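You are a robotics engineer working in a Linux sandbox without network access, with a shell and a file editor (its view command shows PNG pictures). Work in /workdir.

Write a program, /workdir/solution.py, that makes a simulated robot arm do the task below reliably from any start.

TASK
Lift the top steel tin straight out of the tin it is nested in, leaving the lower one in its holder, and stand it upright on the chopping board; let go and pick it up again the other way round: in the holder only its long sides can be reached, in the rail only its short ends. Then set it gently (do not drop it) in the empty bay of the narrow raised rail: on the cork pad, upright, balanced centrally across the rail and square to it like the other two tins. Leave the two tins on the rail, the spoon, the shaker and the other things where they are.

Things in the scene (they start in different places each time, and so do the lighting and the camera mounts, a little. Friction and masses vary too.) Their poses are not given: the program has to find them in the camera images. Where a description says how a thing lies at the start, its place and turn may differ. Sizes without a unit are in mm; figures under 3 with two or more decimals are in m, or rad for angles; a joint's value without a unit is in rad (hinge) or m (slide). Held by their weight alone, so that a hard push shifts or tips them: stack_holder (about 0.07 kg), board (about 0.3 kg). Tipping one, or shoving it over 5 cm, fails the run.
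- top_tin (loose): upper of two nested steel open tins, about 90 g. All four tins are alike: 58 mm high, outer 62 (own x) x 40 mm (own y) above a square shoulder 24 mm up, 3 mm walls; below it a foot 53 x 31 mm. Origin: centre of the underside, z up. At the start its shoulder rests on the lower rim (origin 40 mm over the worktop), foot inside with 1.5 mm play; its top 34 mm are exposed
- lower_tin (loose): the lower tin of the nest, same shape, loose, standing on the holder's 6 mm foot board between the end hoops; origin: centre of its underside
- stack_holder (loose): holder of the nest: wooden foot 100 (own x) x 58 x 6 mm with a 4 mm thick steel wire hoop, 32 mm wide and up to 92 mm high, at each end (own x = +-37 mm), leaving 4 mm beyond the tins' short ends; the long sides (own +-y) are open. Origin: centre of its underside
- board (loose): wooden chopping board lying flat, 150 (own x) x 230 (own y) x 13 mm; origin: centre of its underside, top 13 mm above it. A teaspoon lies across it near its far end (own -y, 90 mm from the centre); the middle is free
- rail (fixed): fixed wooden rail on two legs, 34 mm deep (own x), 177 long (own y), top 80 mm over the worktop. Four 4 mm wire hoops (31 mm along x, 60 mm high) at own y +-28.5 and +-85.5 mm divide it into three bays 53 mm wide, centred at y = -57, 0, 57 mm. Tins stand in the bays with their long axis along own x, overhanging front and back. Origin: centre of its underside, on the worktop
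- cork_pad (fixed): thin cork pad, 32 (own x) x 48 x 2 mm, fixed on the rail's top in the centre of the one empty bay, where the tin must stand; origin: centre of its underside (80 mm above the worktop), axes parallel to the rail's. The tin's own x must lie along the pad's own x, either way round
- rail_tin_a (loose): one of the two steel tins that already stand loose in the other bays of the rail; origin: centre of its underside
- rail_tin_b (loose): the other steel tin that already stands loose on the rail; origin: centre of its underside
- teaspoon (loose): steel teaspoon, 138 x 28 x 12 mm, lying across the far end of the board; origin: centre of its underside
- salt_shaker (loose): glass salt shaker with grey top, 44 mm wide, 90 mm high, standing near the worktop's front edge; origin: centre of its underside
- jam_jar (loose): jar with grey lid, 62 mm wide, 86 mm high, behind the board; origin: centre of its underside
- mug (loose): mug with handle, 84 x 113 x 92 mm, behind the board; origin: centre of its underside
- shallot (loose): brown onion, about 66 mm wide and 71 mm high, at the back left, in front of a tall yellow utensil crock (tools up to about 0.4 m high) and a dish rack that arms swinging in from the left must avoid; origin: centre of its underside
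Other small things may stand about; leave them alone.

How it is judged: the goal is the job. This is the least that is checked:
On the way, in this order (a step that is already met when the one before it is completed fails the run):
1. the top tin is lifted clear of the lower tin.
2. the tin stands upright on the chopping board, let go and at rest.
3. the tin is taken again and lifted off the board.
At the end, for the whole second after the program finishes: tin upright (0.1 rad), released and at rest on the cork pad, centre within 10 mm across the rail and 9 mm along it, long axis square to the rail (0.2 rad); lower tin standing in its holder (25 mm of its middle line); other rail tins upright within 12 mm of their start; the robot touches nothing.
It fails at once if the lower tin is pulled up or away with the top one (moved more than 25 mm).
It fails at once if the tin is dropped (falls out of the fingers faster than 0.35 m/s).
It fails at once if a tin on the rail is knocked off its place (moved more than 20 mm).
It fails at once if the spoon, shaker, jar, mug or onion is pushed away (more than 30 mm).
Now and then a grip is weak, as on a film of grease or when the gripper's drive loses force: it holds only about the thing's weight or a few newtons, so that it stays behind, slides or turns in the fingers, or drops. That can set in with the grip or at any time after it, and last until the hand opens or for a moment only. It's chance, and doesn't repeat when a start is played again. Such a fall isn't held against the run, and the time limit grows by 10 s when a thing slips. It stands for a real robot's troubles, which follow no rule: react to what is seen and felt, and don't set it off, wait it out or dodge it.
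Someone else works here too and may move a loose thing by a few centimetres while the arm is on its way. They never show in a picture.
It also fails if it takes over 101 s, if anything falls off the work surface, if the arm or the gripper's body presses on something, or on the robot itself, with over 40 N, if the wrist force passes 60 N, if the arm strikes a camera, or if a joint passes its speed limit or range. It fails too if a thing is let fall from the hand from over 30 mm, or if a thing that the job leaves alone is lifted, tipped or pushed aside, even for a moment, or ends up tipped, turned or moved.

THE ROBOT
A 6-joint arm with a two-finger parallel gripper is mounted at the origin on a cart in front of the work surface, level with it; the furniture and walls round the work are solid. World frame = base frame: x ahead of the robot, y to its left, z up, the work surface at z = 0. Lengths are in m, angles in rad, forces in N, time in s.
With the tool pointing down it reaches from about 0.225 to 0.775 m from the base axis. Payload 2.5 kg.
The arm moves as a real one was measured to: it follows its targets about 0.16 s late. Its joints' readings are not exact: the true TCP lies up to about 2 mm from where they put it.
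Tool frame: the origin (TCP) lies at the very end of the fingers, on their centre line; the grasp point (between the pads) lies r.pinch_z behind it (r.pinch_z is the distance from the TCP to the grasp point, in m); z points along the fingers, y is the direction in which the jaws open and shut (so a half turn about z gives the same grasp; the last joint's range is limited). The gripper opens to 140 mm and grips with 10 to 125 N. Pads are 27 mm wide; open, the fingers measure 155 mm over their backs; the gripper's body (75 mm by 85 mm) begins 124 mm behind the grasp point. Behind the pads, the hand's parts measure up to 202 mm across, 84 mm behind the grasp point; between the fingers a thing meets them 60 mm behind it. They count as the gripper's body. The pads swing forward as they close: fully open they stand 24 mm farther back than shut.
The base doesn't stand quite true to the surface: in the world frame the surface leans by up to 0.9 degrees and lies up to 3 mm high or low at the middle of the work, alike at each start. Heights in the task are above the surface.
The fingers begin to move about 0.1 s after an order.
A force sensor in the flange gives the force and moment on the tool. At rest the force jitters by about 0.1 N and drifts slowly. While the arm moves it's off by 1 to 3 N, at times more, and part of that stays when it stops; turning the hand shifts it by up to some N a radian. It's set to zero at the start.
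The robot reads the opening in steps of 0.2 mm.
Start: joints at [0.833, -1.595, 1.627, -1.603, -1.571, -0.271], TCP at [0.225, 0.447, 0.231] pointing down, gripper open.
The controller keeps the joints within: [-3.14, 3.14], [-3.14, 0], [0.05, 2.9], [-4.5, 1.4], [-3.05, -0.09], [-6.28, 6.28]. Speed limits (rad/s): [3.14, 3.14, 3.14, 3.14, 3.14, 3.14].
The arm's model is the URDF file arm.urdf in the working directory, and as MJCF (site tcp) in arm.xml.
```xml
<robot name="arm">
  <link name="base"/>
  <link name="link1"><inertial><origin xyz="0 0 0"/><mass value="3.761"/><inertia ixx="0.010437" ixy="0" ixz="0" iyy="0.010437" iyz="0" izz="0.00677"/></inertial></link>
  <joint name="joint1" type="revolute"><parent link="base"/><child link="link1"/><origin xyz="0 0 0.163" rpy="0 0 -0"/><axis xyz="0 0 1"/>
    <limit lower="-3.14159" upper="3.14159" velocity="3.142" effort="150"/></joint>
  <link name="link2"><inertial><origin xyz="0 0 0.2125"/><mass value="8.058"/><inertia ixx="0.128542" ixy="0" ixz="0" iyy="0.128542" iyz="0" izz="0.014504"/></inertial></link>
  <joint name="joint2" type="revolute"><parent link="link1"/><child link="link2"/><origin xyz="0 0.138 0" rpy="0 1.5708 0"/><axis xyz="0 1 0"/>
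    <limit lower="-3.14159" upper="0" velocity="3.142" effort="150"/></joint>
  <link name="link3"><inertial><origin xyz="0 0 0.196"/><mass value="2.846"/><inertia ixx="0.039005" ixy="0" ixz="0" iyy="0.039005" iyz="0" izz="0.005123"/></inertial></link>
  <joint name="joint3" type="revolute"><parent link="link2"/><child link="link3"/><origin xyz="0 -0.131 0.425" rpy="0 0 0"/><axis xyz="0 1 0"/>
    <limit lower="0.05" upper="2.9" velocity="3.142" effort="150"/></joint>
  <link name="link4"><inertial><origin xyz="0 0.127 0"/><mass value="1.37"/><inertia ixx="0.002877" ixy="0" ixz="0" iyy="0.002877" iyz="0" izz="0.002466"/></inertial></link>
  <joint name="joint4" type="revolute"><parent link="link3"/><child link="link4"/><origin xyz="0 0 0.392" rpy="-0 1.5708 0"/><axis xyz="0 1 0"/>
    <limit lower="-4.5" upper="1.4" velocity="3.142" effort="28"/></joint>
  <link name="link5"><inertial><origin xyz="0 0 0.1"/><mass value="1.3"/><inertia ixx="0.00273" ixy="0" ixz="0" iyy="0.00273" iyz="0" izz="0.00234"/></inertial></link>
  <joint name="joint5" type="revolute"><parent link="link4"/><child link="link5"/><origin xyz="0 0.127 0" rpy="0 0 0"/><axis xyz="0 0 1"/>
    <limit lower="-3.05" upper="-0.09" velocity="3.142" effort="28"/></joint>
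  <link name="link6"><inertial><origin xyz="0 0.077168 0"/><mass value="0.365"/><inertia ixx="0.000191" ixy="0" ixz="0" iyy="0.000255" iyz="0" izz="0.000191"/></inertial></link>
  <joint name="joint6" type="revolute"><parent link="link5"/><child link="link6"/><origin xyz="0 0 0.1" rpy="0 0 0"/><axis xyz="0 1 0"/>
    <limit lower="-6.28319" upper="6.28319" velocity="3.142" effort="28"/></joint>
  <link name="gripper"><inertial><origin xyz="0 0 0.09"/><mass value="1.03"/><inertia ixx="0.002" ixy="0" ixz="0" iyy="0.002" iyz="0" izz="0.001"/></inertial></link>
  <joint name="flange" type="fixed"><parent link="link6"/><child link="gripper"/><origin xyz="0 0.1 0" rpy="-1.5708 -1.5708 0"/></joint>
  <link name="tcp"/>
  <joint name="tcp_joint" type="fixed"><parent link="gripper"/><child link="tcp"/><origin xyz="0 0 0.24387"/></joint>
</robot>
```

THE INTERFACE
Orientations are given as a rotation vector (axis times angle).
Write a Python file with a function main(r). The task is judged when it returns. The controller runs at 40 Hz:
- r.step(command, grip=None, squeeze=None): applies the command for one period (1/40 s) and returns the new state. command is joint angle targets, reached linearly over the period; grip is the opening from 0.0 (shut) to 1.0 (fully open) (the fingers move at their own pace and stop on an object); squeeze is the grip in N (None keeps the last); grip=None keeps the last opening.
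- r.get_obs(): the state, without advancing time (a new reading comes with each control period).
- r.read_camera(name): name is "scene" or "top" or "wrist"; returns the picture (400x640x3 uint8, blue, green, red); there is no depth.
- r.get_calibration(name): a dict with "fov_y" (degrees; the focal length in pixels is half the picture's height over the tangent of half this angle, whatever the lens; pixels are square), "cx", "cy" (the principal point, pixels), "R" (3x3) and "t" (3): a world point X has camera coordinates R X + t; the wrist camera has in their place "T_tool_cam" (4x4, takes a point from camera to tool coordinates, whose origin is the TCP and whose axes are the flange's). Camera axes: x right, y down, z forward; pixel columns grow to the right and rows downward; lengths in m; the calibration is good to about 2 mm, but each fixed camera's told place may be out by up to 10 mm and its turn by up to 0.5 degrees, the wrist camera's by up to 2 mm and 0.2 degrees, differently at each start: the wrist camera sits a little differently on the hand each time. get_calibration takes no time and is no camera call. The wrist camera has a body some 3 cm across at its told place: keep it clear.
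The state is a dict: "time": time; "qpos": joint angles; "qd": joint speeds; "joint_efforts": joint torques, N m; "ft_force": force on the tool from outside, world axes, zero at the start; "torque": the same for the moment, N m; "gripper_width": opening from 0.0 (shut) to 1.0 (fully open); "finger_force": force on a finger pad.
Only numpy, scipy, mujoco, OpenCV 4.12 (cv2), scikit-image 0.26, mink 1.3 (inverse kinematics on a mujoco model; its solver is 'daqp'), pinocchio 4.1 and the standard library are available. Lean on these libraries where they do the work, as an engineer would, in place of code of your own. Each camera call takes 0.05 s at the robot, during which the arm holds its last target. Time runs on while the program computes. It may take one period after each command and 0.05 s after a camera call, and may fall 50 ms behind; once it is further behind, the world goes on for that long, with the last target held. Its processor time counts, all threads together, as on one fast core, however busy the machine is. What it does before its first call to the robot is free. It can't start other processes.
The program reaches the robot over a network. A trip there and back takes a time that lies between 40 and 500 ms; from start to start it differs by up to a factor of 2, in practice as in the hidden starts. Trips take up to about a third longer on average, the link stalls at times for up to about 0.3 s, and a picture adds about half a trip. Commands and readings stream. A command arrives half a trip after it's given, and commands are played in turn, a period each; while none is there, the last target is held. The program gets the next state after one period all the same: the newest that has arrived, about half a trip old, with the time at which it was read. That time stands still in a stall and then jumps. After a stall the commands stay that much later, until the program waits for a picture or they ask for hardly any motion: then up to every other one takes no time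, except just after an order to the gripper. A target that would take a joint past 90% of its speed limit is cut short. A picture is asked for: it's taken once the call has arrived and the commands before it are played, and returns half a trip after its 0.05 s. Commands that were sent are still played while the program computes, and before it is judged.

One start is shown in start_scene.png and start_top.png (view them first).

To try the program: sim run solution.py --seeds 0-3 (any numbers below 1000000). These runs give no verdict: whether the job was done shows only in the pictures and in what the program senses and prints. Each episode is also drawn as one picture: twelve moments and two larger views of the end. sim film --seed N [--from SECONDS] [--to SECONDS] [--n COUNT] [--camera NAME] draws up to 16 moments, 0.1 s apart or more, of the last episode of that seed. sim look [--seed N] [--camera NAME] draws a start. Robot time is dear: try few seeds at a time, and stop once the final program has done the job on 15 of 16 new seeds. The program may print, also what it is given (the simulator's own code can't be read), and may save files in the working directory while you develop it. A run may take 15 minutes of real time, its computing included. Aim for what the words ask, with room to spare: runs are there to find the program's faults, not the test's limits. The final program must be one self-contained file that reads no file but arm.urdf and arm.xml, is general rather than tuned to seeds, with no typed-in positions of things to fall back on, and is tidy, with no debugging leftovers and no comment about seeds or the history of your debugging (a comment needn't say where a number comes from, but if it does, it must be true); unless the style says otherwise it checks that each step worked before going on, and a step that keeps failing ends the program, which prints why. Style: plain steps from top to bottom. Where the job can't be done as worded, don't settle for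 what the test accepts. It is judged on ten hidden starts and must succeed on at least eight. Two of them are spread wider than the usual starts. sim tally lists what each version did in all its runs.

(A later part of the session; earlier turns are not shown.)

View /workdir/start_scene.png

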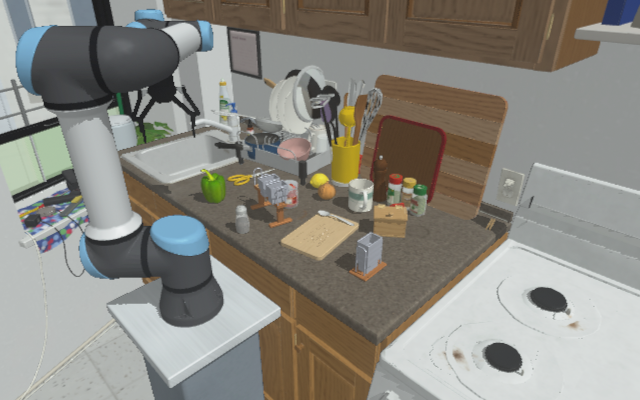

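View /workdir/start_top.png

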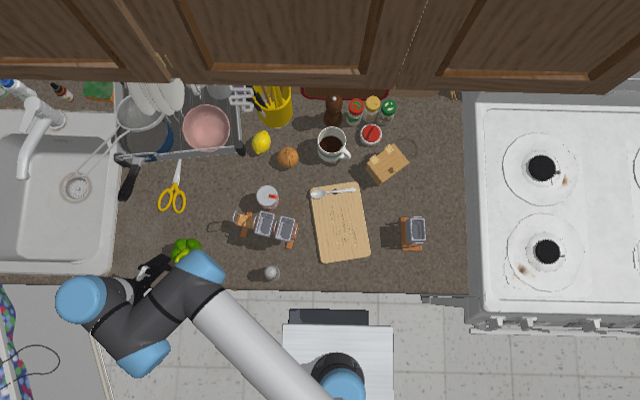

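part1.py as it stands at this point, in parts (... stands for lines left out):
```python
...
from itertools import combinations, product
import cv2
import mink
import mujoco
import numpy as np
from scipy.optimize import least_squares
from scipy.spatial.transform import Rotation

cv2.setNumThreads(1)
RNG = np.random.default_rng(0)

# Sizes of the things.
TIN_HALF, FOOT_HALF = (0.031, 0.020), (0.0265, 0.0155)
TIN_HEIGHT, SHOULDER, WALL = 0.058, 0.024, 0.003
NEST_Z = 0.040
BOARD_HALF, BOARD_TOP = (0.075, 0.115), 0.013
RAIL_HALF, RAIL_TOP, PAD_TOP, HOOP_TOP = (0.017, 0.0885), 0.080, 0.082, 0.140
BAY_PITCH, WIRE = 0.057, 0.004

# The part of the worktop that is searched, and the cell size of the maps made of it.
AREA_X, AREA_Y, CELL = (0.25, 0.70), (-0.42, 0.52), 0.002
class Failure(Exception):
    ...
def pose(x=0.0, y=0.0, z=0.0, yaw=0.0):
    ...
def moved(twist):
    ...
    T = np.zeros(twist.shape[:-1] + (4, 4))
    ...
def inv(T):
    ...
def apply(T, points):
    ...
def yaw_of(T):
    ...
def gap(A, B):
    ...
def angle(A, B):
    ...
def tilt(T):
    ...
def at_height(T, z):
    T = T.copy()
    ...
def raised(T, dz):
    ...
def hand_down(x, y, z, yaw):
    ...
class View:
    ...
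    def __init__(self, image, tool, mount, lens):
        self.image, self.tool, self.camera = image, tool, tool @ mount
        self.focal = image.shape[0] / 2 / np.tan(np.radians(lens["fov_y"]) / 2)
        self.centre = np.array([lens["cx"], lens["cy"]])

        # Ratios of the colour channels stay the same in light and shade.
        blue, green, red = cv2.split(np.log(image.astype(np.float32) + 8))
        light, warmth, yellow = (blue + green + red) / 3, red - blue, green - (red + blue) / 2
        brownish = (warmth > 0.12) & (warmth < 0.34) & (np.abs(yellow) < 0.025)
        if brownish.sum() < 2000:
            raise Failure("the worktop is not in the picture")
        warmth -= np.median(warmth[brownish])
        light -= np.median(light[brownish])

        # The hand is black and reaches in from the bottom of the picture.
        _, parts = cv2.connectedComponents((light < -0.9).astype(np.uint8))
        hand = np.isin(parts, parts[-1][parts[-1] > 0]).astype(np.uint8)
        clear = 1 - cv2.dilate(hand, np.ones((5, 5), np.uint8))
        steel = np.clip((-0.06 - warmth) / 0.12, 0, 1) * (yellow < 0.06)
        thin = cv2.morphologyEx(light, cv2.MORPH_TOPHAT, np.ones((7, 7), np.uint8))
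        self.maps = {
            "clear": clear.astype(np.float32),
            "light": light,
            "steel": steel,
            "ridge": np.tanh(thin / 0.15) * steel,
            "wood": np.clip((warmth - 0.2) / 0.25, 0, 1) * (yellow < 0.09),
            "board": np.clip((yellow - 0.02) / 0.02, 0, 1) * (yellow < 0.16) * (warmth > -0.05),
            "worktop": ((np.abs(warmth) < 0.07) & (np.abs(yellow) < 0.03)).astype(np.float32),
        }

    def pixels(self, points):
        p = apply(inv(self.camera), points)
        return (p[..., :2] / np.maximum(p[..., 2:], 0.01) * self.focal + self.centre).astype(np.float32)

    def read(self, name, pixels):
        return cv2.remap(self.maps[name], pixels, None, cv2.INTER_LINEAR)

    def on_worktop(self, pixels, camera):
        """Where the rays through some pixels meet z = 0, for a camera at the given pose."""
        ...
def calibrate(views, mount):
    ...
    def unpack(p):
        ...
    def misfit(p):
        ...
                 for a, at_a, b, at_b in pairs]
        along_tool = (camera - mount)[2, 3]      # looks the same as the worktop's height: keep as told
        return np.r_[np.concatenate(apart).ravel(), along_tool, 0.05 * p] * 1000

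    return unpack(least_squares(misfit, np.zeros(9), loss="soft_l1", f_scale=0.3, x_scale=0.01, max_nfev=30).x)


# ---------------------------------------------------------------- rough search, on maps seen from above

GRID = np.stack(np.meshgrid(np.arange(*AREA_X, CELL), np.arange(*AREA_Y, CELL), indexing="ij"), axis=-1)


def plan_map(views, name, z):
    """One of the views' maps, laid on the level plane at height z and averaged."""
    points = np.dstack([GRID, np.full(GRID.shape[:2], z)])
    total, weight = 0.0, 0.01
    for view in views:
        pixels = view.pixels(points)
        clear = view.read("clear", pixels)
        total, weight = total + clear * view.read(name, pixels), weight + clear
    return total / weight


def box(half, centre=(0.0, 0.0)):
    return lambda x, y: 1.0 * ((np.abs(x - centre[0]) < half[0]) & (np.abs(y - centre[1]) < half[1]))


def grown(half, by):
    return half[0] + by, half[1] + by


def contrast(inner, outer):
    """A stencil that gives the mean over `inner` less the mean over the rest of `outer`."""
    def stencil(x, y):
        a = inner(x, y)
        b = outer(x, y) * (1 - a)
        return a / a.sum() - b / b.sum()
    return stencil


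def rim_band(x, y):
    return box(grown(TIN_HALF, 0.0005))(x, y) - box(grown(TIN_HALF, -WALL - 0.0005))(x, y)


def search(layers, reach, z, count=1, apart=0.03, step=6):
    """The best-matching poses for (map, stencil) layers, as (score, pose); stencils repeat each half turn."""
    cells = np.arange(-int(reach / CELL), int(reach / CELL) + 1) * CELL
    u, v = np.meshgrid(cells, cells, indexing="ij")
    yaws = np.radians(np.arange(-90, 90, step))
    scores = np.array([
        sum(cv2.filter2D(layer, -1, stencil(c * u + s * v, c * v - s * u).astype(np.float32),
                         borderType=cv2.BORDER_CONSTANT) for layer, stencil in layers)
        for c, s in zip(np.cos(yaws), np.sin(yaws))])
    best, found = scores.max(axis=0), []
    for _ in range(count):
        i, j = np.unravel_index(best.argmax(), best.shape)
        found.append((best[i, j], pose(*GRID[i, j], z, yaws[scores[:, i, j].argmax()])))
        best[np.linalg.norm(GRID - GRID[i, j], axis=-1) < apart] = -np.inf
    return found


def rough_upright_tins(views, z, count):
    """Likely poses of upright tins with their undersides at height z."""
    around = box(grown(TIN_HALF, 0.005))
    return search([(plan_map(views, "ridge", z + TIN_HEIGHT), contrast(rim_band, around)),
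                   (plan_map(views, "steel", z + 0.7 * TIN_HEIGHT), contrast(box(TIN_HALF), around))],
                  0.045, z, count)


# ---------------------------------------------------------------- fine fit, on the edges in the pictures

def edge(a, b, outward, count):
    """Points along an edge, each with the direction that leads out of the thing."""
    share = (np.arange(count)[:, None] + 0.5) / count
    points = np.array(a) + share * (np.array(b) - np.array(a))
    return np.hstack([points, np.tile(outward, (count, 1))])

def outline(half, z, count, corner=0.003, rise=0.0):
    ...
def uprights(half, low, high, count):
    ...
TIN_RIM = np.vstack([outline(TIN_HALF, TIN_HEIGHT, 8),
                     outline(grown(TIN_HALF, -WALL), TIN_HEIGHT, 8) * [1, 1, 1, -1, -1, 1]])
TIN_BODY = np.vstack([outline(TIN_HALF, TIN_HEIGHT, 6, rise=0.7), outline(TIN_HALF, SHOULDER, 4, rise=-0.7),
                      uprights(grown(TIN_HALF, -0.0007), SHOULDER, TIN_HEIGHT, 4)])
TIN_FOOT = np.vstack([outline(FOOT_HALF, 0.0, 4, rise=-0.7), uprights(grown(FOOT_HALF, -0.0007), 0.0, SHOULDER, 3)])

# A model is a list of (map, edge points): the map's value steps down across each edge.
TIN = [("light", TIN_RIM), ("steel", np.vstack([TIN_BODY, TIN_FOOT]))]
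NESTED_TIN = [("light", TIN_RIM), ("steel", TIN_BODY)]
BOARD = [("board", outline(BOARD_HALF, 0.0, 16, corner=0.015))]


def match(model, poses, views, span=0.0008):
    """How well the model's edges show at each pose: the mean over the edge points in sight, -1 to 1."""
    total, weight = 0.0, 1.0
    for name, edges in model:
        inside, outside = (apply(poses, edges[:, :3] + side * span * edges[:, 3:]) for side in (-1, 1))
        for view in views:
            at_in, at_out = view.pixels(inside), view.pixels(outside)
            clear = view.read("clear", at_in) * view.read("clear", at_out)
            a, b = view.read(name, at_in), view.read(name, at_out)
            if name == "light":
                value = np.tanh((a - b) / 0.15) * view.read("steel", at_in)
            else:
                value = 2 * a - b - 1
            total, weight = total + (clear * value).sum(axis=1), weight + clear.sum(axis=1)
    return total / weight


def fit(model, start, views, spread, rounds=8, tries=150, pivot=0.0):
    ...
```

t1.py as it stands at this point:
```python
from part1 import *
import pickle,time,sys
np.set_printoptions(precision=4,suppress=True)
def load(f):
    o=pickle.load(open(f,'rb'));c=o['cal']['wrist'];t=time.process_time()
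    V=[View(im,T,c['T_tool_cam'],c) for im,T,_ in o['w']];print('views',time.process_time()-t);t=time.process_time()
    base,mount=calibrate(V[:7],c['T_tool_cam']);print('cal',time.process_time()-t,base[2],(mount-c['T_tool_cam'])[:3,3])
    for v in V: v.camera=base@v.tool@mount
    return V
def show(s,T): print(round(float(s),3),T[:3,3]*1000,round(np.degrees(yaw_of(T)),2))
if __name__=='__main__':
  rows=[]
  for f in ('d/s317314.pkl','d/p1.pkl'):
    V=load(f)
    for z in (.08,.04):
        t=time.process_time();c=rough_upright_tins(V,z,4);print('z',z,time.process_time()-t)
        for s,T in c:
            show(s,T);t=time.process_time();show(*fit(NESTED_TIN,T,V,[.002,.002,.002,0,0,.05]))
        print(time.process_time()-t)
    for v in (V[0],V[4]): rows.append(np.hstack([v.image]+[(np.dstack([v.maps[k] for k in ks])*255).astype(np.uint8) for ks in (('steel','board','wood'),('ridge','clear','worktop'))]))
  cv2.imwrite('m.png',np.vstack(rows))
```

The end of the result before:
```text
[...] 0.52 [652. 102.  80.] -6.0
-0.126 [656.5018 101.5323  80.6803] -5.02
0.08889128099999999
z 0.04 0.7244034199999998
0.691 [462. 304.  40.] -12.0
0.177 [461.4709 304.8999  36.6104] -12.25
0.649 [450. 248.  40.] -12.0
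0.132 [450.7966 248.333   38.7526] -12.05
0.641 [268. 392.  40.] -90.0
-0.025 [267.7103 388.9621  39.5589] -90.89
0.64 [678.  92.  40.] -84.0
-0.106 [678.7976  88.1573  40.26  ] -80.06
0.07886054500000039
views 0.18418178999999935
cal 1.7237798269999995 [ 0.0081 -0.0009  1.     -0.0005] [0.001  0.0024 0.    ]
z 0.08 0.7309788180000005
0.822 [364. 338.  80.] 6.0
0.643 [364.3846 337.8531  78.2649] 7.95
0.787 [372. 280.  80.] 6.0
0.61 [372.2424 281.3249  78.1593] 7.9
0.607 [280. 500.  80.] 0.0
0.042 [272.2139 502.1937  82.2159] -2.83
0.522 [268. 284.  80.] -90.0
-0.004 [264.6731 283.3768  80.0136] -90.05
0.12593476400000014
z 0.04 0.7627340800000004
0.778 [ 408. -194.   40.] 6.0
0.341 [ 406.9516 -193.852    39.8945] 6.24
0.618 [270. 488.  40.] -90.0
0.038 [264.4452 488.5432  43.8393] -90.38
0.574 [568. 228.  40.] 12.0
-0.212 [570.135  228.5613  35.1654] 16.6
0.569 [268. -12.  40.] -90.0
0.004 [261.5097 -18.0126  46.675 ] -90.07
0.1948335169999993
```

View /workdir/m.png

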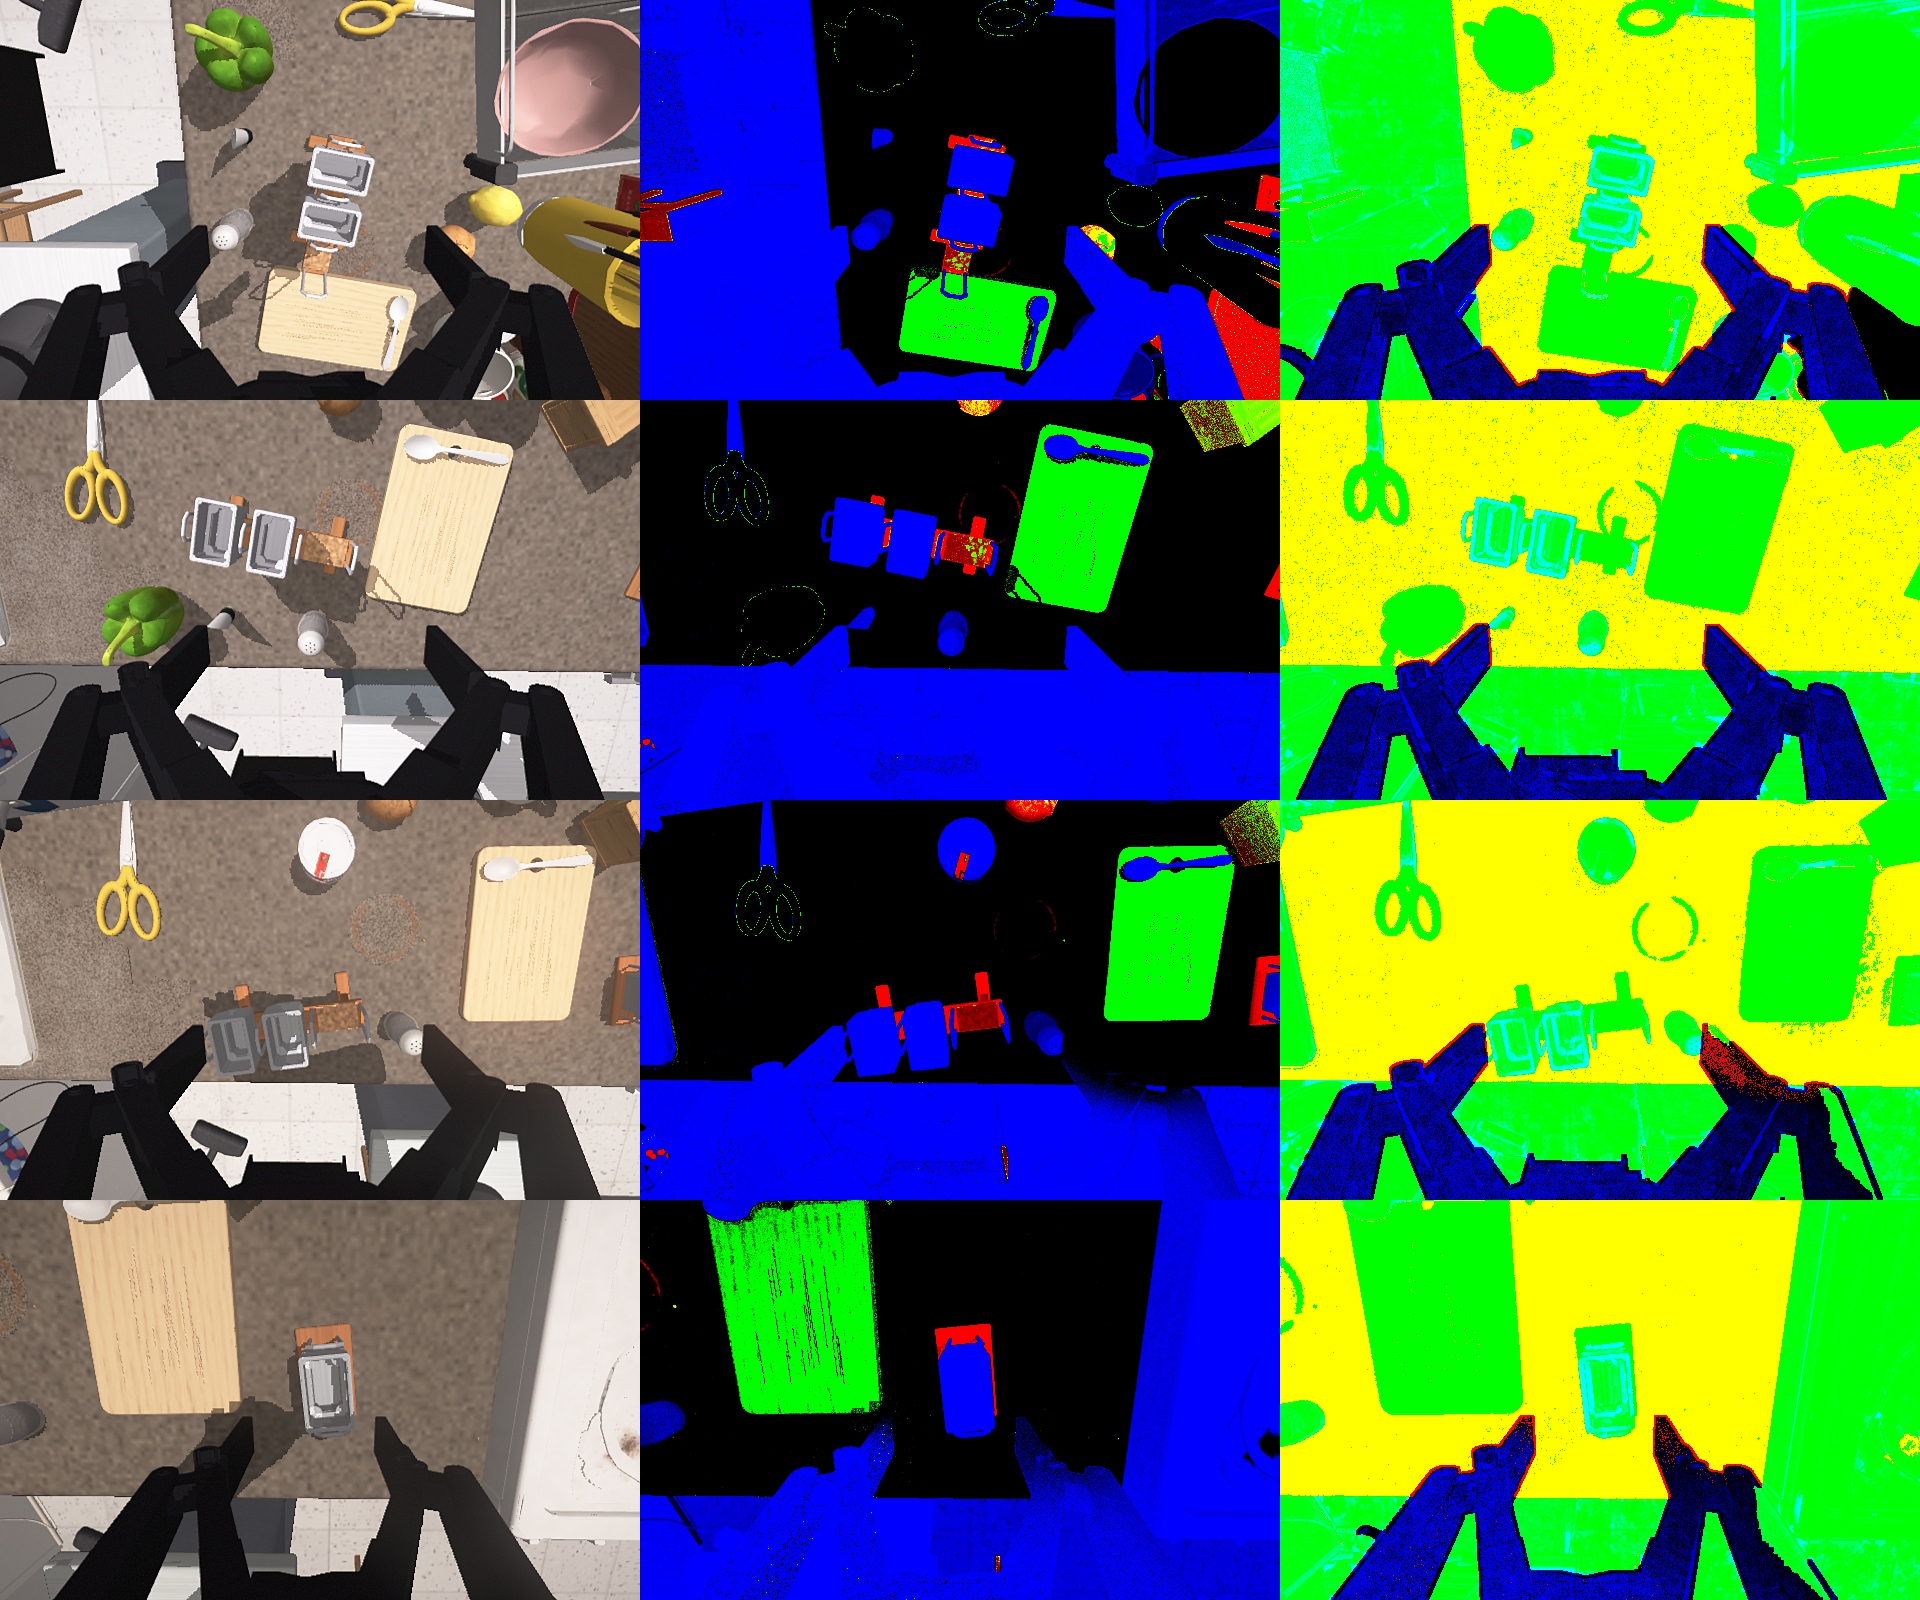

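```bash
cd /workdir; python - <<'E'
s=open('part1.py').read()
a=s.index('# ---------------------------------------------------------------- rough search'); b=s.index('# ---------------------------------------------------------------- fine fit')
s=s[:a]+'''# ---------------------------------------------------------------- rough search, on maps seen from above

def grid(around=None, reach=0.13):
    """The cells of the whole work area, or of a square round a pose."""
    limits = (AREA_X, AREA_Y) if around is None else [(c - reach, c + reach) for c in around[:2, 3]]
    return np.stack(np.meshgrid(*(np.arange(*limit, CELL) for limit in limits), indexing="ij"), axis=-1)


def plan_map(views, cells, name, z, unseen=0.0):
    """One of the views' maps, laid on the level plane at height z and averaged."""
    points = np.dstack([cells, np.full(cells.shape[:2], z)])
    total, weight = 0.01 * unseen, 0.01
    for view in views:
        pixels = view.pixels(points)
        clear = view.read("clear", pixels)
        total, weight = total + clear * view.read(name, pixels), weight + clear
    return total / weight


def box(half):
    return lambda x, y: 1.0 * ((np.abs(x) < half[0]) & (np.abs(y) < half[1]))


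def grown(half, by):
    return half[0] + by, half[1] + by


def band(half, outward, inward):
    return lambda x, y: box(grown(half, outward))(x, y) - box(grown(half, -inward))(x, y)


def contrast(inner, outer):
    """A stencil that gives the mean over `inner` less the mean over the rest of `outer`."""
    def stencil(x, y):
        a = inner(x, y)
        b = outer(x, y) * (1 - a)
        return a / a.sum() - b / b.sum()
    return stencil


def search(cells, layers, reach, z, count=1):
    """The poses that best match some (map, stencil) layers; the stencils repeat each half turn."""
    steps = np.arange(-int(reach / CELL), int(reach / CELL) + 1) * CELL
    u, v = np.meshgrid(steps, steps, indexing="ij")
    yaws = np.radians(np.arange(-90, 90, 9))
    scores = np.array([
        sum(cv2.filter2D(layer, -1, stencil(c * u + s * v, c * v - s * u).astype(np.float32))
            for layer, stencil in layers) for c, s in zip(np.cos(yaws), np.sin(yaws))])
    best, found = scores.max(axis=0), []
    for _ in range(count):
        i, j = np.unravel_index(best.argmax(), best.shape)
        found.append(pose(*cells[i, j], z, yaws[scores[:, i, j].argmax()]))
        best[np.linalg.norm(cells - cells[i, j], axis=-1) < 0.02] = -np.inf
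    return found


def tin_layers(views, cells, z):
    """What marks an upright tin with its underside at height z: a thin bright rim on a steel body."""
    around = box(grown(TIN_HALF, 0.005))
    return [(plan_map(views, cells, "ridge", z + TIN_HEIGHT), contrast(band(TIN_HALF, 0.0005, 0.0035), around)),
            (plan_map(views, cells, "steel", z + 0.7 * TIN_HEIGHT, 0.5), contrast(box(TIN_HALF), around))]


'''+s[b:]
s=s.replace("NEST_Z = 0.040","HOLDER_HALF, HOLDER_FOOT, NEST_Z = (0.050, 0.029), 0.006, 0.040")
s+='''

def placed(edges, T):
    return np.hstack([apply(T, edges[:, :3]), edges[:, 3:] @ T[:3, :3].T])


def rail_model(bays):
    """The rail's hoops, with tins in the given bays; the origin is the middle of its top."""
    tins = [pose(y=bay * BAY_PITCH) for bay in bays]
    bars = [edge([-0.01, y + s * WIRE / 2, HOOP_TOP - RAIL_TOP - WIRE / 2],
                 [0.01, y + s * WIRE / 2, HOOP_TOP - RAIL_TOP - WIRE / 2], [0, s, 0], 6)
            for y in BAY_PITCH * np.arange(-1.5, 2) for s in (-1, 1)]
    return [("light", np.vstack([placed(TIN_RIM, T) for T in tins] + bars)),
            ("steel", np.vstack([placed(TIN_BODY, T) for T in tins] + bars))]


# ---------------------------------------------------------------- finding the things

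def best_of(fits):
    return max(fits, key=lambda scored: scored[0])


def find_board(views, around=None):
    """The middle of the board's top."""
    cells = grid(around, 0.2)
    layer = plan_map(views, cells, "board", BOARD_TOP, 0.5)
    stencil = contrast(box(BOARD_HALF), box(grown(BOARD_HALF, 0.025)))
    rough, = search(cells, [(layer, stencil)], 0.175, BOARD_TOP)
    return fit(BOARD, rough, views, [0.004, 0.004, 0, 0, 0, 0.05])


def find_rail(views):
    """The middle of the rail's top, and its two filled bays and its empty one (each -1, 0 or 1)."""
    cells = grid()
    fits = [fit(NESTED_TIN, T, views, LEVEL) for T in search(cells, tin_layers(views, cells, RAIL_TOP), 0.045, RAIL_TOP, 6)]
    tins = [T for score, T in fits if score > SEEN]
    choices = []
    for a, b in combinations(tins, 2):
        along = b[:2, 3] - a[:2, 3]
        bays = round(np.linalg.norm(along) / BAY_PITCH)
        if bays not in (1, 2) or abs(np.linalg.norm(along) - bays * BAY_PITCH) > 0.012:
            continue
        for first in range(-1, 2 - bays):
            rail = pose(*a[:3, 3], np.arctan2(-along[0], along[1])) @ pose(y=-first * BAY_PITCH)
            filled = (first, first + bays)
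            empty = -sum(filled)
            pad = rail @ pose(y=empty * BAY_PITCH)
            cells = grid(pad, 0.01)
            cork = plan_map(views, cells, "wood", PAD_TOP) + plan_map(views, cells, "board", PAD_TOP)
            score, rail = fit(rail_model(filled), rail, views, [0.001, 0.001, 0.001, 0, 0, 0.01])
            if cork.mean() > 0.3:
                choices.append((score, rail, filled, empty))
    if not choices:
        raise Failure("the rail, with two tins and an empty bay, was not found")
    return best_of(choices)[1:]


def find_nest(views, rail):
    """The top tin of the nest: a tin at the nest's height with the holder's wooden foot under it."""
    cells = grid()
    foot = contrast(box(HOLDER_HALF), box(grown(HOLDER_HALF, 0.012)))
    layers = tin_layers(views, cells, NEST_Z) + [(2 * plan_map(views, cells, "wood", HOLDER_FOOT), foot)]
    away_from_rail = (np.linalg.norm(cells - rail[:2, 3], axis=-1) > RAIL_HALF[1]).astype(np.float32)
    rough = search(cells, [(layer * away_from_rail, stencil) for layer, stencil in layers], 0.075, NEST_Z, 5)
    score, tin = best_of([fit(NESTED_TIN, T, views, LEVEL) for T in rough])
    if score < SEEN:
        raise Failure("the nest of tins was not found")
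    return tin


def find_standing_tin(views, expected):
    """An upright tin at about the expected place and height, as (score, pose)."""
    cells, z = grid(expected, 0.1), expected[2, 3]
    rough = search(cells, tin_layers(views, cells, z), 0.045, z, 2)
    return best_of([fit(NESTED_TIN, T, views, LEVEL) for T in [expected] + rough])
'''
s=s.replace('''BOARD = [("board"''','''LEVEL = [0.002, 0.002, 0.001, 0, 0, 0.05]      # how far off a rough pose of a standing tin may be
SEEN = 0.2                                     # the least score at which a tin counts as seen
BOARD = [("board"''')
open('part1.py','w').write(s)
E
cat > t2.py <<'E'
from t1 import *
def draw(v,model,T,im,col=(0,0,255),k=3):
    for n,e in model:
        for p in v.pixels(apply(T,e[:,:3])): cv2.circle(im,(int((p[0]+.5)*k),int((p[1]+.5)*k)),1,col,-1)
rows=[]
for f in ('d/s317314.pkl','d/p1.pkl'):
    V=load(f);t=time.process_time()
    s,b=find_board(V);show(s,b);print(time.process_time()-t)
    rail,filled,empty=find_rail(V);show(empty,rail);print(time.process_time()-t)
    n=find_nest(V,rail);show(match(NESTED_TIN,n[None],V)[0],n);print(time.process_time()-t)
    for v in V:
        show(*find_standing_tin([v],n))
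    print('board');
    for v in V:
        show(*find_board([v],b))
    ims=[]
    for v,T in ((V[0] if len(V)==5 else V[8],rail),(V[4] if len(V)==5 else V[9],rail),(V[2] if len(V)==5 else V[4],n)):
        im=cv2.resize(v.image,None,fx=3,fy=3,interpolation=cv2.INTER_CUBIC);draw(v,rail_model(filled),rail,im);draw(v,NESTED_TIN,n,im);draw(v,BOARD,b,im)
        p=(v.pixels(apply(T,np.array([[0,0,.04]])))[0]*3).astype(int);im=cv2.copyMakeBorder(im,330,330,330,330,0);ims.append(im[p[1]:p[1]+660,p[0]:p[0]+660])
    rows.append(np.hstack(ims))
cv2.imwrite('m.png',np.vstack(rows))
E
python t2.py
```

View /workdir/m.png

```text
views 0.07476977500000004
cal 0.6941100199999999 [0.0064 0.0033 1.     0.0015] [ 0.0018 -0.0002 -0.    ]
-0.148 [466.6405  45.6976  13.    ] 79.84
0.3125238269999999
1.0 [450.8244 248.3948  80.2765] 169.04
1.903289318
0.214 [ 414.9827 -269.1493   38.4581] -18.17
3.018508119
0.0 [ 416.246  -268.9618   37.8355] -22.81
0.0 [ 413.4695 -274.1641   38.3495] -16.12
0.653 [ 410.0894 -283.8512   37.9128] -14.8
0.322 [ 414.6875 -271.4684   34.8021] -15.76
0.0 [ 414.4467 -269.6445   38.1357] -17.07
board
-0.095 [469.6618  44.839   13.    ] 79.75
-0.449 [467.8799  44.5411  13.    ] 79.4
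-0.884 [ 669.9757 -160.7371   13.    ] -77.8
-0.19 [467.1758  45.6665  13.    ] 80.08
-0.042 [467.7016  44.6839  13.    ] 79.67
views 0.15582679699999957
cal 1.8613774749999994 [ 0.0081 -0.0009  1.     -0.0005] [0.001  0.0024 0.    ]
-0.181 [471.3718 -25.9413  13.    ] -88.74
0.4948390019999991
1.0 [372.3436 281.2446  78.8505] -172.09
2.966760464
0.607 [ 399.2151 -194.7163   39.7141] 5.67
4.547230860999999
0.0 [ 398.1041 -195.489    39.2915] 6.93
0.594 [ 399.0918 -194.5715   40.3836] 5.47
0.58 [ 398.8507 -194.6643   37.3807] 5.88
0.669 [ 398.6178 -194.8279   38.0845] 5.97
0.633 [ 398.91   -194.6699   38.375 ] 4.73
0.662 [ 399.4361 -194.7945   39.7649] 5.45
0.52 [ 399.5053 -194.5218   39.7531] 5.09
0.0 [ 398.2021 -194.6947   39.9703] 3.33
0.0 [ 398.907  -195.7299   40.3627] 6.58
0.0 [ 399.1109 -194.8502   39.727 ] 5.82
board
-0.208 [470.0074 -26.6544  13.    ] -90.61
-0.12 [469.1169 -26.4149  13.    ] -88.68
-0.103 [468.3675 -29.6784  13.    ] -88.75
-0.232 [437.5669 -30.3894  13.    ] -88.84
0.272 [471.9017 -30.0573  13.    ] -88.79
-0.182 [471.556  -25.9359  13.    ] -88.42
-0.287 [469.2791 -27.1858  13.    ] -89.98
0.363 [470.3387 -26.8779  13.    ] -87.92
0.324 [470.3196 -29.0346  13.    ] -89.18
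-0.395 [440.564 -27.57   13.   ] -90.18
```

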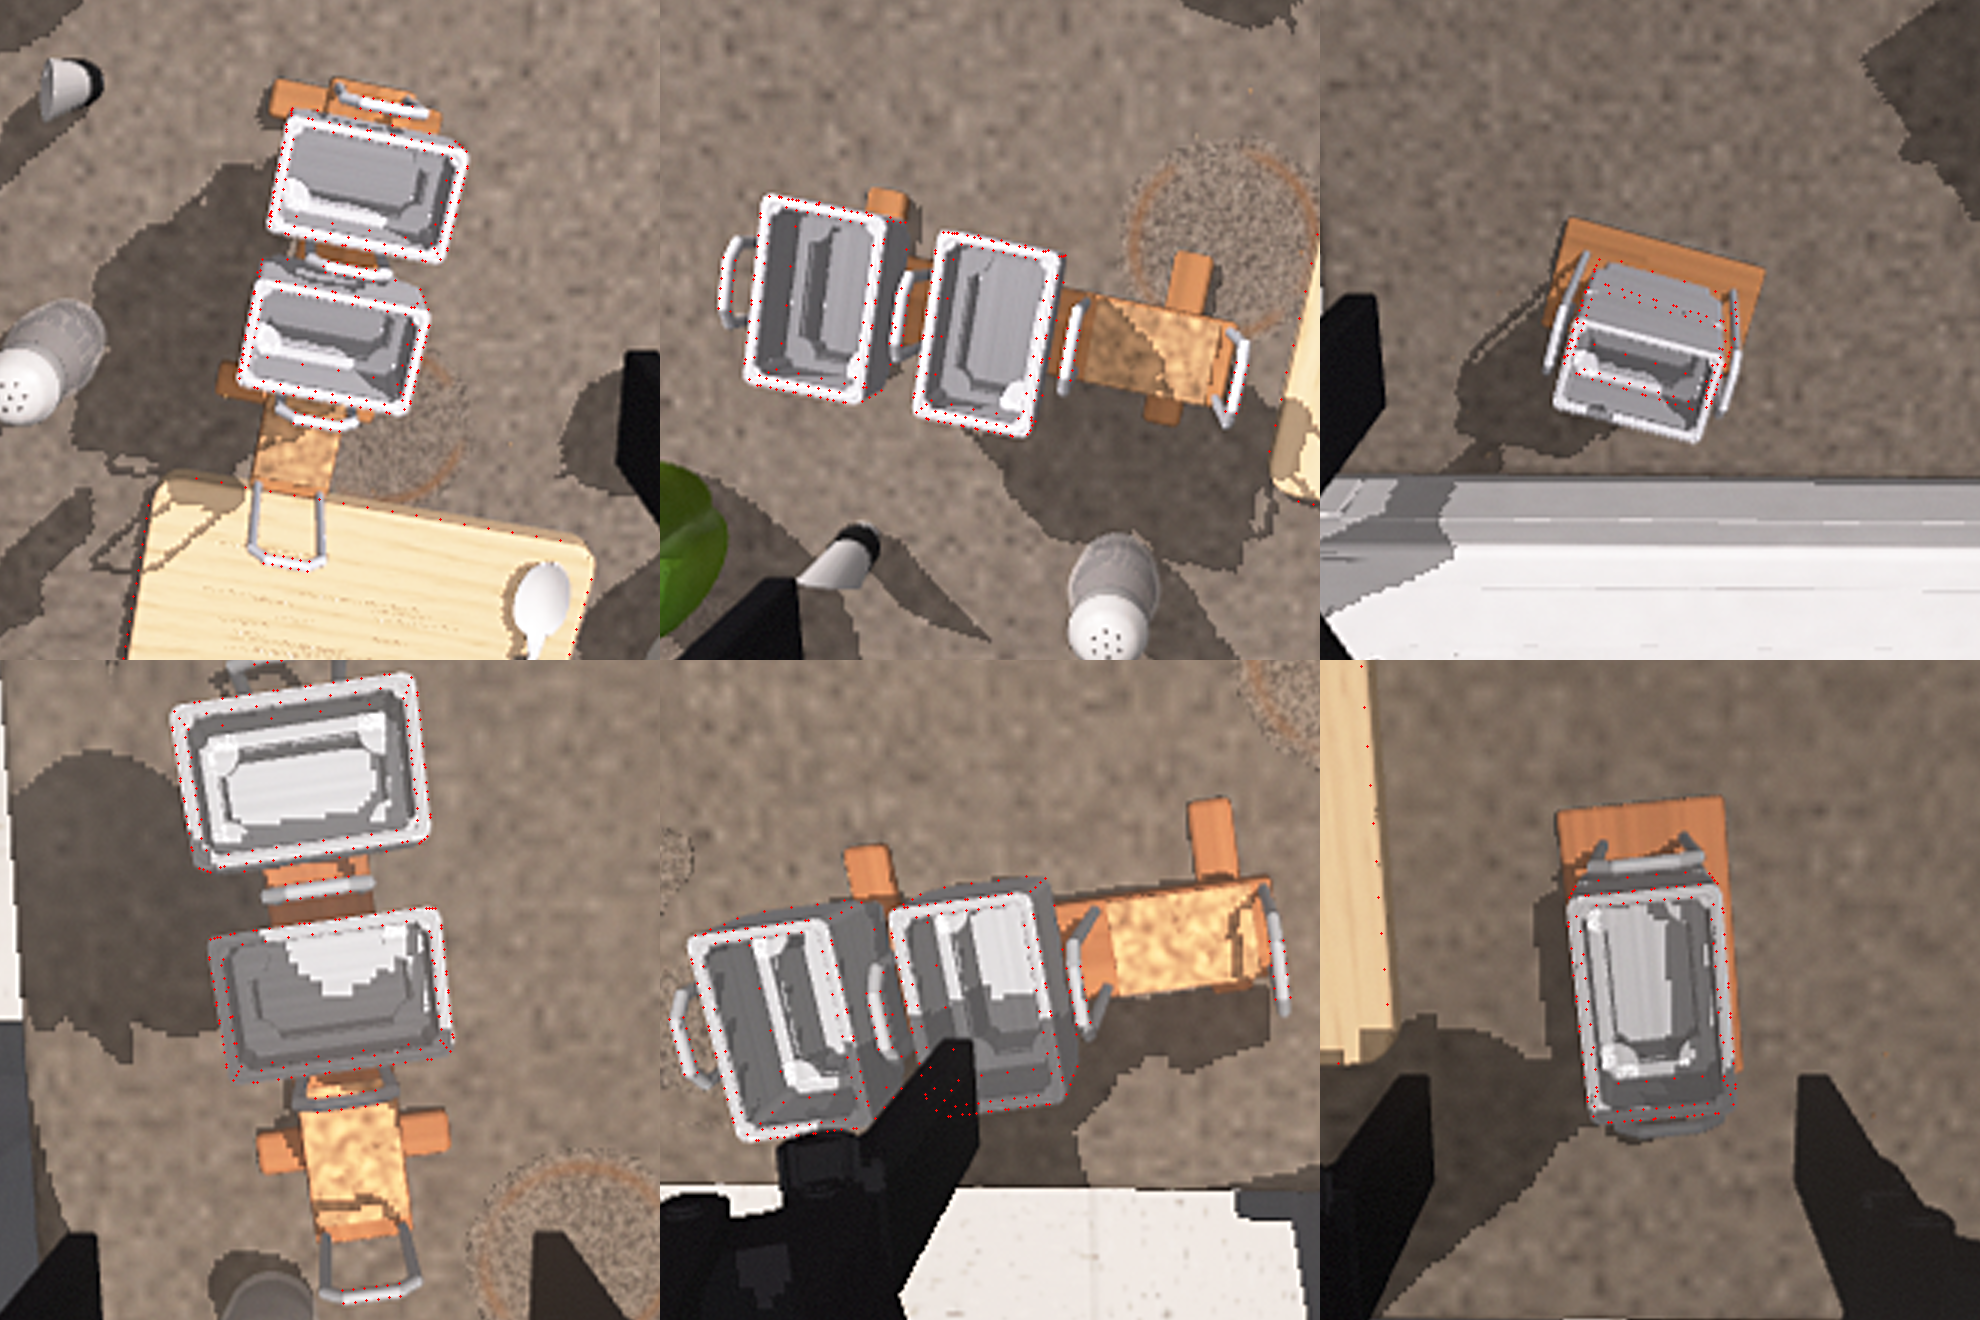

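```bash
cd /workdir; cat > t3.py <<'E'
from t1 import *
V=load('d/s317314.pkl');c=grid(pose(.41,-.27),.1)
rows=[]
for z in (.006,.098):
  pts=np.dstack([c,np.full(c.shape[:2],z)])
  rows.append(np.hstack([cv2.resize(cv2.remap(v.image,v.pixels(pts),None,1),None,fx=4,fy=4) for v in V[1:]]))
cv2.imwrite('m.png',np.vstack(rows))
E
python t3.py
```

View /workdir/m.png

```text
views 0.07115169799999999
cal 0.6641409009999999 [0.0064 0.0033 1.     0.0015] [ 0.0018 -0.0002 -0.    ]
```

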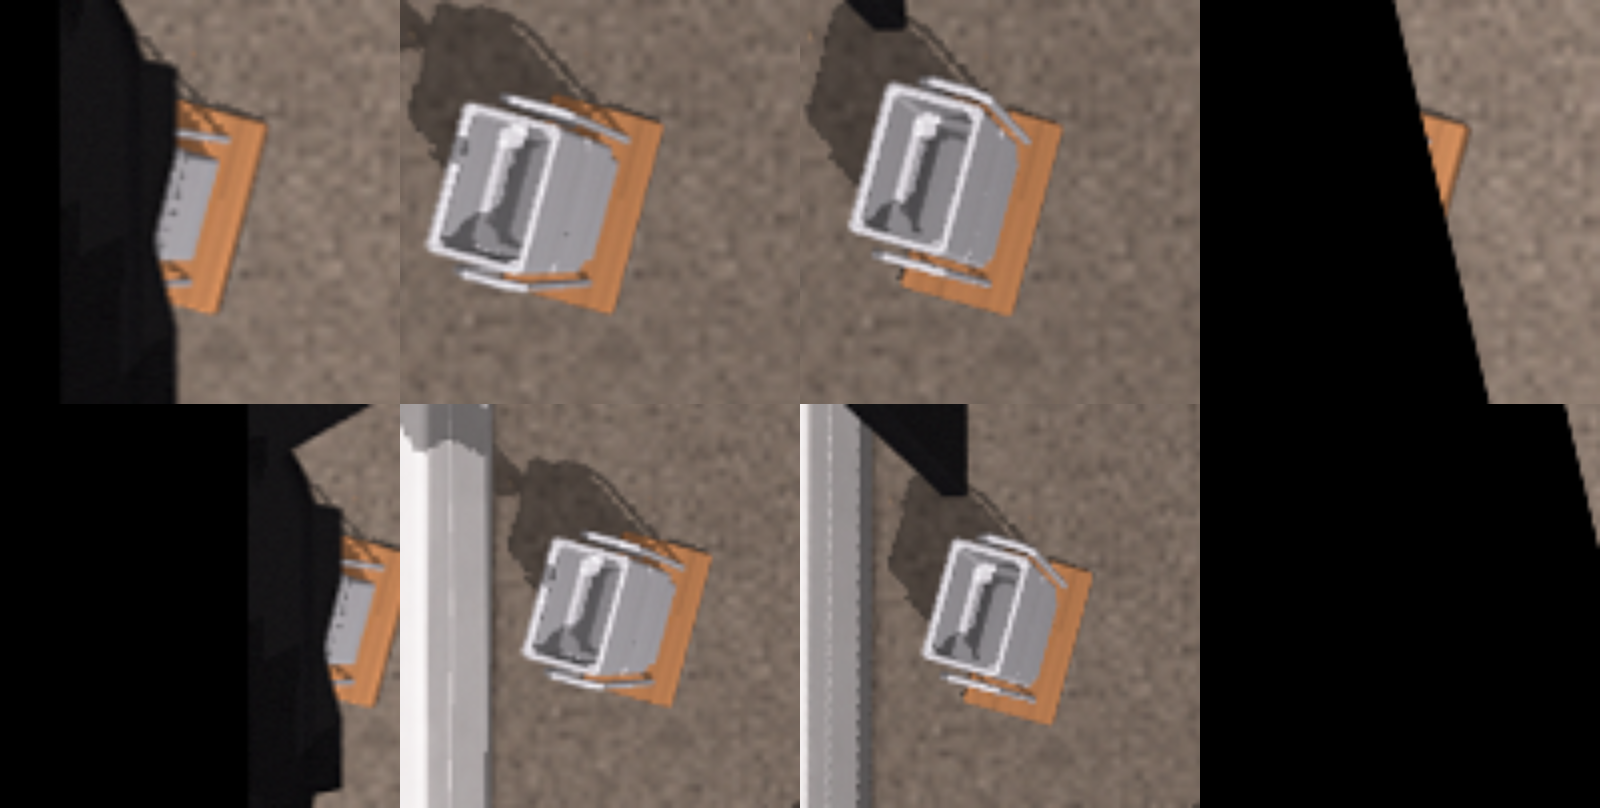

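```bash
cd /workdir; python - <<'E'
s=open('part1.py').read()
a=s.index('def search('); b=s.index('# ---------------------------------------------------------------- fine fit')
s=s[:a]+'''def search(cells, layers, reach, z, count=1, apart=0.03, step=9):
    """The poses that best match some (map, stencil) layers; the stencils repeat each half turn."""
    offsets = np.arange(-int(reach / CELL), int(reach / CELL) + 1) * CELL
    u, v = np.meshgrid(offsets, offsets, indexing="ij")
    yaws = np.radians(np.arange(-90, 90, step))
    scores = np.array([
        sum(cv2.filter2D(layer, -1, stencil(c * u + s * v, c * v - s * u).astype(np.float32),
                         borderType=cv2.BORDER_CONSTANT) for layer, stencil in layers)
        for c, s in zip(np.cos(yaws), np.sin(yaws))])
    best, found = scores.max(axis=0), []
    for _ in range(count):
        i, j = np.unravel_index(best.argmax(), best.shape)
        found.append(pose(*cells[i, j], z, yaws[scores[:, i, j].argmax()]))
        best[np.linalg.norm(cells - cells[i, j], axis=-1) < apart] = -np.inf
    return found


def rim_layers(views, cells, z):
    """What marks an upright tin with its underside at height z: a thin bright rim filled with steel."""
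    rim, around = band(TIN_HALF, 0.0005, 0.0035), band(TIN_HALF, 0.004, 0.007)
    return [(plan_map(views, cells, "ridge", z + TIN_HEIGHT), contrast(rim, around)),
            (plan_map(views, cells, "steel", z + TIN_HEIGHT, 0.5),
             contrast(box(TIN_HALF), box(grown(TIN_HALF, 0.005)), 0.4))]


'''+s[b:]
s=s.replace('''def contrast(inner, outer):
    """A stencil that gives the mean over `inner` less the mean over the rest of `outer`."""''','''def contrast(inner, outer, share=1.0):
    """A stencil that gives the mean over `inner` less a share of the mean over the rest of `outer`."""''').replace("a / a.sum() - b / b.sum()","a / a.sum() - share * b / b.sum()")
s=s.replace('''    def pixels(self, points):
        p = apply(inv(self.camera), points)
        return (p[..., :2] / np.maximum(p[..., 2:], 0.01) * self.focal + self.centre).astype(np.float32)
''','''    def pixels(self, points, poses=np.eye(4)):
        """Where points show in the picture; they are given in the frame of one pose or of many."""
        x, y, z = np.moveaxis(apply(np.float32(inv(self.camera) @ poses), np.float32(points)), -1, 0)
        scale = self.focal / np.maximum(z, 0.01)
        return np.dstack([x * scale + self.centre[0], y * scale + self.centre[1]]).astype(np.float32)

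    def shows(self, T):
        """Whether the middle of a tin at this pose is within the picture."""
        u, v = self.pixels([[0.0, 0.0, TIN_HEIGHT / 2]], T)[0, 0]
        return 0 < u < self.image.shape[1] and 0 < v < self.image.shape[0]
''')
s=s.replace('''        inside, outside = (apply(poses, edges[:, :3] + side * span * edges[:, 3:]) for side in (-1, 1))
        for view in views:
            at_in, at_out = view.pixels(inside), view.pixels(outside)
''','''        for view in views:
            at_in, at_out = (view.pixels(edges[:, :3] + side * span * edges[:, 3:], poses) for side in (-1, 1))
''')
s=s.replace("self.focal = image.shape[0] / 2 / np.tan(np.radians(lens[\"fov_y\"]) / 2)","self.focal = float(image.shape[0] / 2 / np.tan(np.radians(lens[\"fov_y\"]) / 2))").replace('self.centre = np.array([lens["cx"], lens["cy"]])','self.centre = np.float32([lens["cx"], lens["cy"]])')
s=s.replace('''"board": np.clip((yellow - 0.02) / 0.02, 0, 1) * (yellow < 0.16) * (warmth > -0.05),''','''"board": np.clip((yellow + 0.1 * warmth - 0.025) / 0.02, 0, 1) * (yellow > 0.015) * (yellow < 0.16),''')
a=s.index('def find_board(')
s=s[:a]+'''def find_board(views, around=None):
    """The middle of the board's top."""
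    cells = grid(around, 0.2)
    layer = plan_map(views, cells, "board", BOARD_TOP, 0.5) - 0.5
    stencil = contrast(box(BOARD_HALF), box(grown(BOARD_HALF, 0.02)), 0.5)
    rough, = search(cells, [(layer, stencil)], 0.17, BOARD_TOP, step=6)
    board = fit(BOARD, rough, views, [0.003, 0.003, 0, 0, 0, 0.03])[1]
    if plan_map(views, grid(board, 0.06), "board", BOARD_TOP, 0.5).mean() < 0.5:
        raise Failure("the chopping board was not found")
    return board


def find_standing_tin(views, near, reach=0.12):
    """An upright tin near a pose and at its height, as (score, pose)."""
    views = [view for view in views if view.shows(near)]
    if not views:
        return 0.0, near
    cells, z = grid(near, reach), near[2, 3]
    rough = search(cells, rim_layers(views, cells, z), 0.045, z, count=3, apart=0.005, step=4)
    return best_of(fit(TIN_TOP, T, views, LEVEL) for T in rough)


def find_rail(views):
    """The middle of the rail's top, its two filled bays and its empty one (each -1, 0 or 1)."""
    cells = grid()
    rough = search(cells, rim_layers(views, cells, RAIL_TOP), 0.045, RAIL_TOP, count=5)
    tins = [T for score, T in (find_standing_tin(views, T, 0.055) for T in rough) if score > SEEN]
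    choices = []
    for a, b in combinations(tins, 2):
        along = b[:2, 3] - a[:2, 3]
        bays = round(np.linalg.norm(along) / BAY_PITCH)
        if bays not in (1, 2) or abs(np.linalg.norm(along) - bays * BAY_PITCH) > 0.012:
            continue
        for first in range(-1, 2 - bays):
            rail = pose(*a[:3, 3], np.arctan2(-along[0], along[1])) @ pose(y=-first * BAY_PITCH)
            filled = (first, first + bays)
            empty = -sum(filled)
            cells = grid(rail @ pose(y=empty * BAY_PITCH), 0.01)
            cork = plan_map(views, cells, "wood", PAD_TOP) + plan_map(views, cells, "board", PAD_TOP)
            if cork.mean() > 0.3:
                choices.append((*fit(rail_model(filled), rail, views, CLOSE), filled, empty))
    if not choices:
        raise Failure("the rail, with two tins and an empty bay, was not found")
    return best_of(choices)[1:]


def find_nest(views, rail):
    """The top tin of the nest: a tin at the nest's height with the holder's wooden foot under it."""
    cells = grid()
    foot = contrast(box(HOLDER_HALF), box(grown(HOLDER_HALF, 0.012)))
    layers = rim_layers(views, cells, NEST_Z) + [(2 * plan_map(views, cells, "wood", HOLDER_FOOT), foot)]
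    off_rail = np.linalg.norm(cells - rail[:2, 3], axis=-1) > RAIL_HALF[1]
    rough = search(cells, [(layer * off_rail, stencil) for layer, stencil in layers], 0.075, NEST_Z, count=3)
    score, tin = best_of(find_standing_tin(views, T, 0.07) for T in rough)
    if score < SEEN:
        raise Failure("the nest of tins was not found")
    return tin
'''
s=s.replace("NESTED_TIN","TIN_TOP")
s=s.replace('''LEVEL = [0.002, 0.002, 0.001, 0, 0, 0.05]      # how far off a rough pose of a standing tin may be
SEEN = 0.2                                     # the least score at which a tin counts as seen
BOARD = [("board", outline(BOARD_HALF, 0.0, 16, corner=0.015))]
''','''BOARD = [("board", outline(BOARD_HALF, 0.0, 16, corner=0.015))]

LEVEL = [0.0015, 0.0015, 0.001, 0, 0, 0.03]    # how far off the rough pose of a standing tin may be
CLOSE = [0.001, 0.001, 0.001, 0, 0, 0.01]      # and how far off a pose that was fitted before
SEEN = 0.3                                     # the least score at which a tin counts as seen
''')
open('part1.py','w').write(s)
t=open('t2.py').read().replace('NESTED_TIN','TIN_TOP').replace("s,b=find_board(V);show(s,b)","b=find_board(V);show(0,b)").replace("show(*find_board([v],b))","try: show(0,find_board([v],b))\n        except Failure as e: print(e)").replace("v.pixels(apply(T,e[:,:3]))","v.pixels(e[:,:3],T)[0]").replace(".04]])))[0]",".04]])))[0,0]")
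open('t2.py','w').write(t)
E
python t2.py
```

```text
views 0.10173031200000016
cal 0.8504147530000001 [0.0064 0.0033 1.     0.0015] [ 0.0018 -0.0002 -0.    ]
0.0 [467.2817  45.1898  13.    ] 79.78
0.4163551860000001
1.0 [450.817  248.3952  80.2757] 169.05
1.496244495
0.655 [ 410.4735 -283.8562   37.8625] -14.47
2.9148989359999997
0.0 [ 410.4735 -283.8562   37.8625] -14.47
0.0 [ 410.4735 -283.8562   37.8625] -14.47
0.656 [ 410.0125 -284.0839   37.4485] -14.8
0.71 [ 411.0854 -283.7026   38.526 ] -15.21
0.0 [ 410.4735 -283.8562   37.8625] -14.47
board
0.0 [468.9461  45.0265  13.    ] 79.74
0.0 [466.1024  43.5057  13.    ] 79.85
0.0 [466.1716  46.2412  13.    ] 79.51
0.0 [467.8219  42.3781  13.    ] 80.0
0.0 [467.8618  44.6784  13.    ] 79.66
views 0.17686469900000024
cal 1.296770550999999 [ 0.0081 -0.0009  1.     -0.0005] [0.001  0.0024 0.    ]
0.0 [470.9909 -28.5505  13.    ] -88.6
0.39195914000000087
1.0 [372.3372 281.2387  78.8502] -172.1
2.347235018000001
0.607 [ 399.2099 -194.6988   39.709 ] 5.64
4.218373073
0.0 [ 399.2099 -194.6988   39.709 ] 5.64
0.593 [ 398.8191 -195.1357   39.5832] 5.47
0.581 [ 398.8122 -194.6548   37.3883] 5.84
0.67 [ 398.5681 -194.7954   37.7897] 5.91
0.632 [ 399.0446 -194.681    38.8249] 4.86
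0.664 [ 399.4254 -195.2051   38.9349] 5.52
0.051 [ 417.6132 -166.1233   39.1618] 88.97
0.0 [ 399.2099 -194.6988   39.709 ] 5.64
0.0 [ 399.2099 -194.6988   39.709 ] 5.64
0.0 [ 399.2099 -194.6988   39.709 ] 5.64
board
0.0 [470.0814 -26.9479  13.    ] -90.54
0.0 [469.3752 -28.7335  13.    ] -88.83
0.0 [470.1402 -29.093   13.    ] -88.53
0.0 [471.3461 -28.9697  13.    ] -88.32
0.0 [471.3993 -29.614   13.    ] -88.73
0.0 [470.6273 -27.103   13.    ] -88.56
0.0 [470.6558 -27.5084  13.    ] -89.11
0.0 [470.0743 -26.571   13.    ] -88.14
0.0 [469.2764 -30.0961  13.    ] -90.09
0.0 [471.0306 -26.0797  13.    ] -89.05
```

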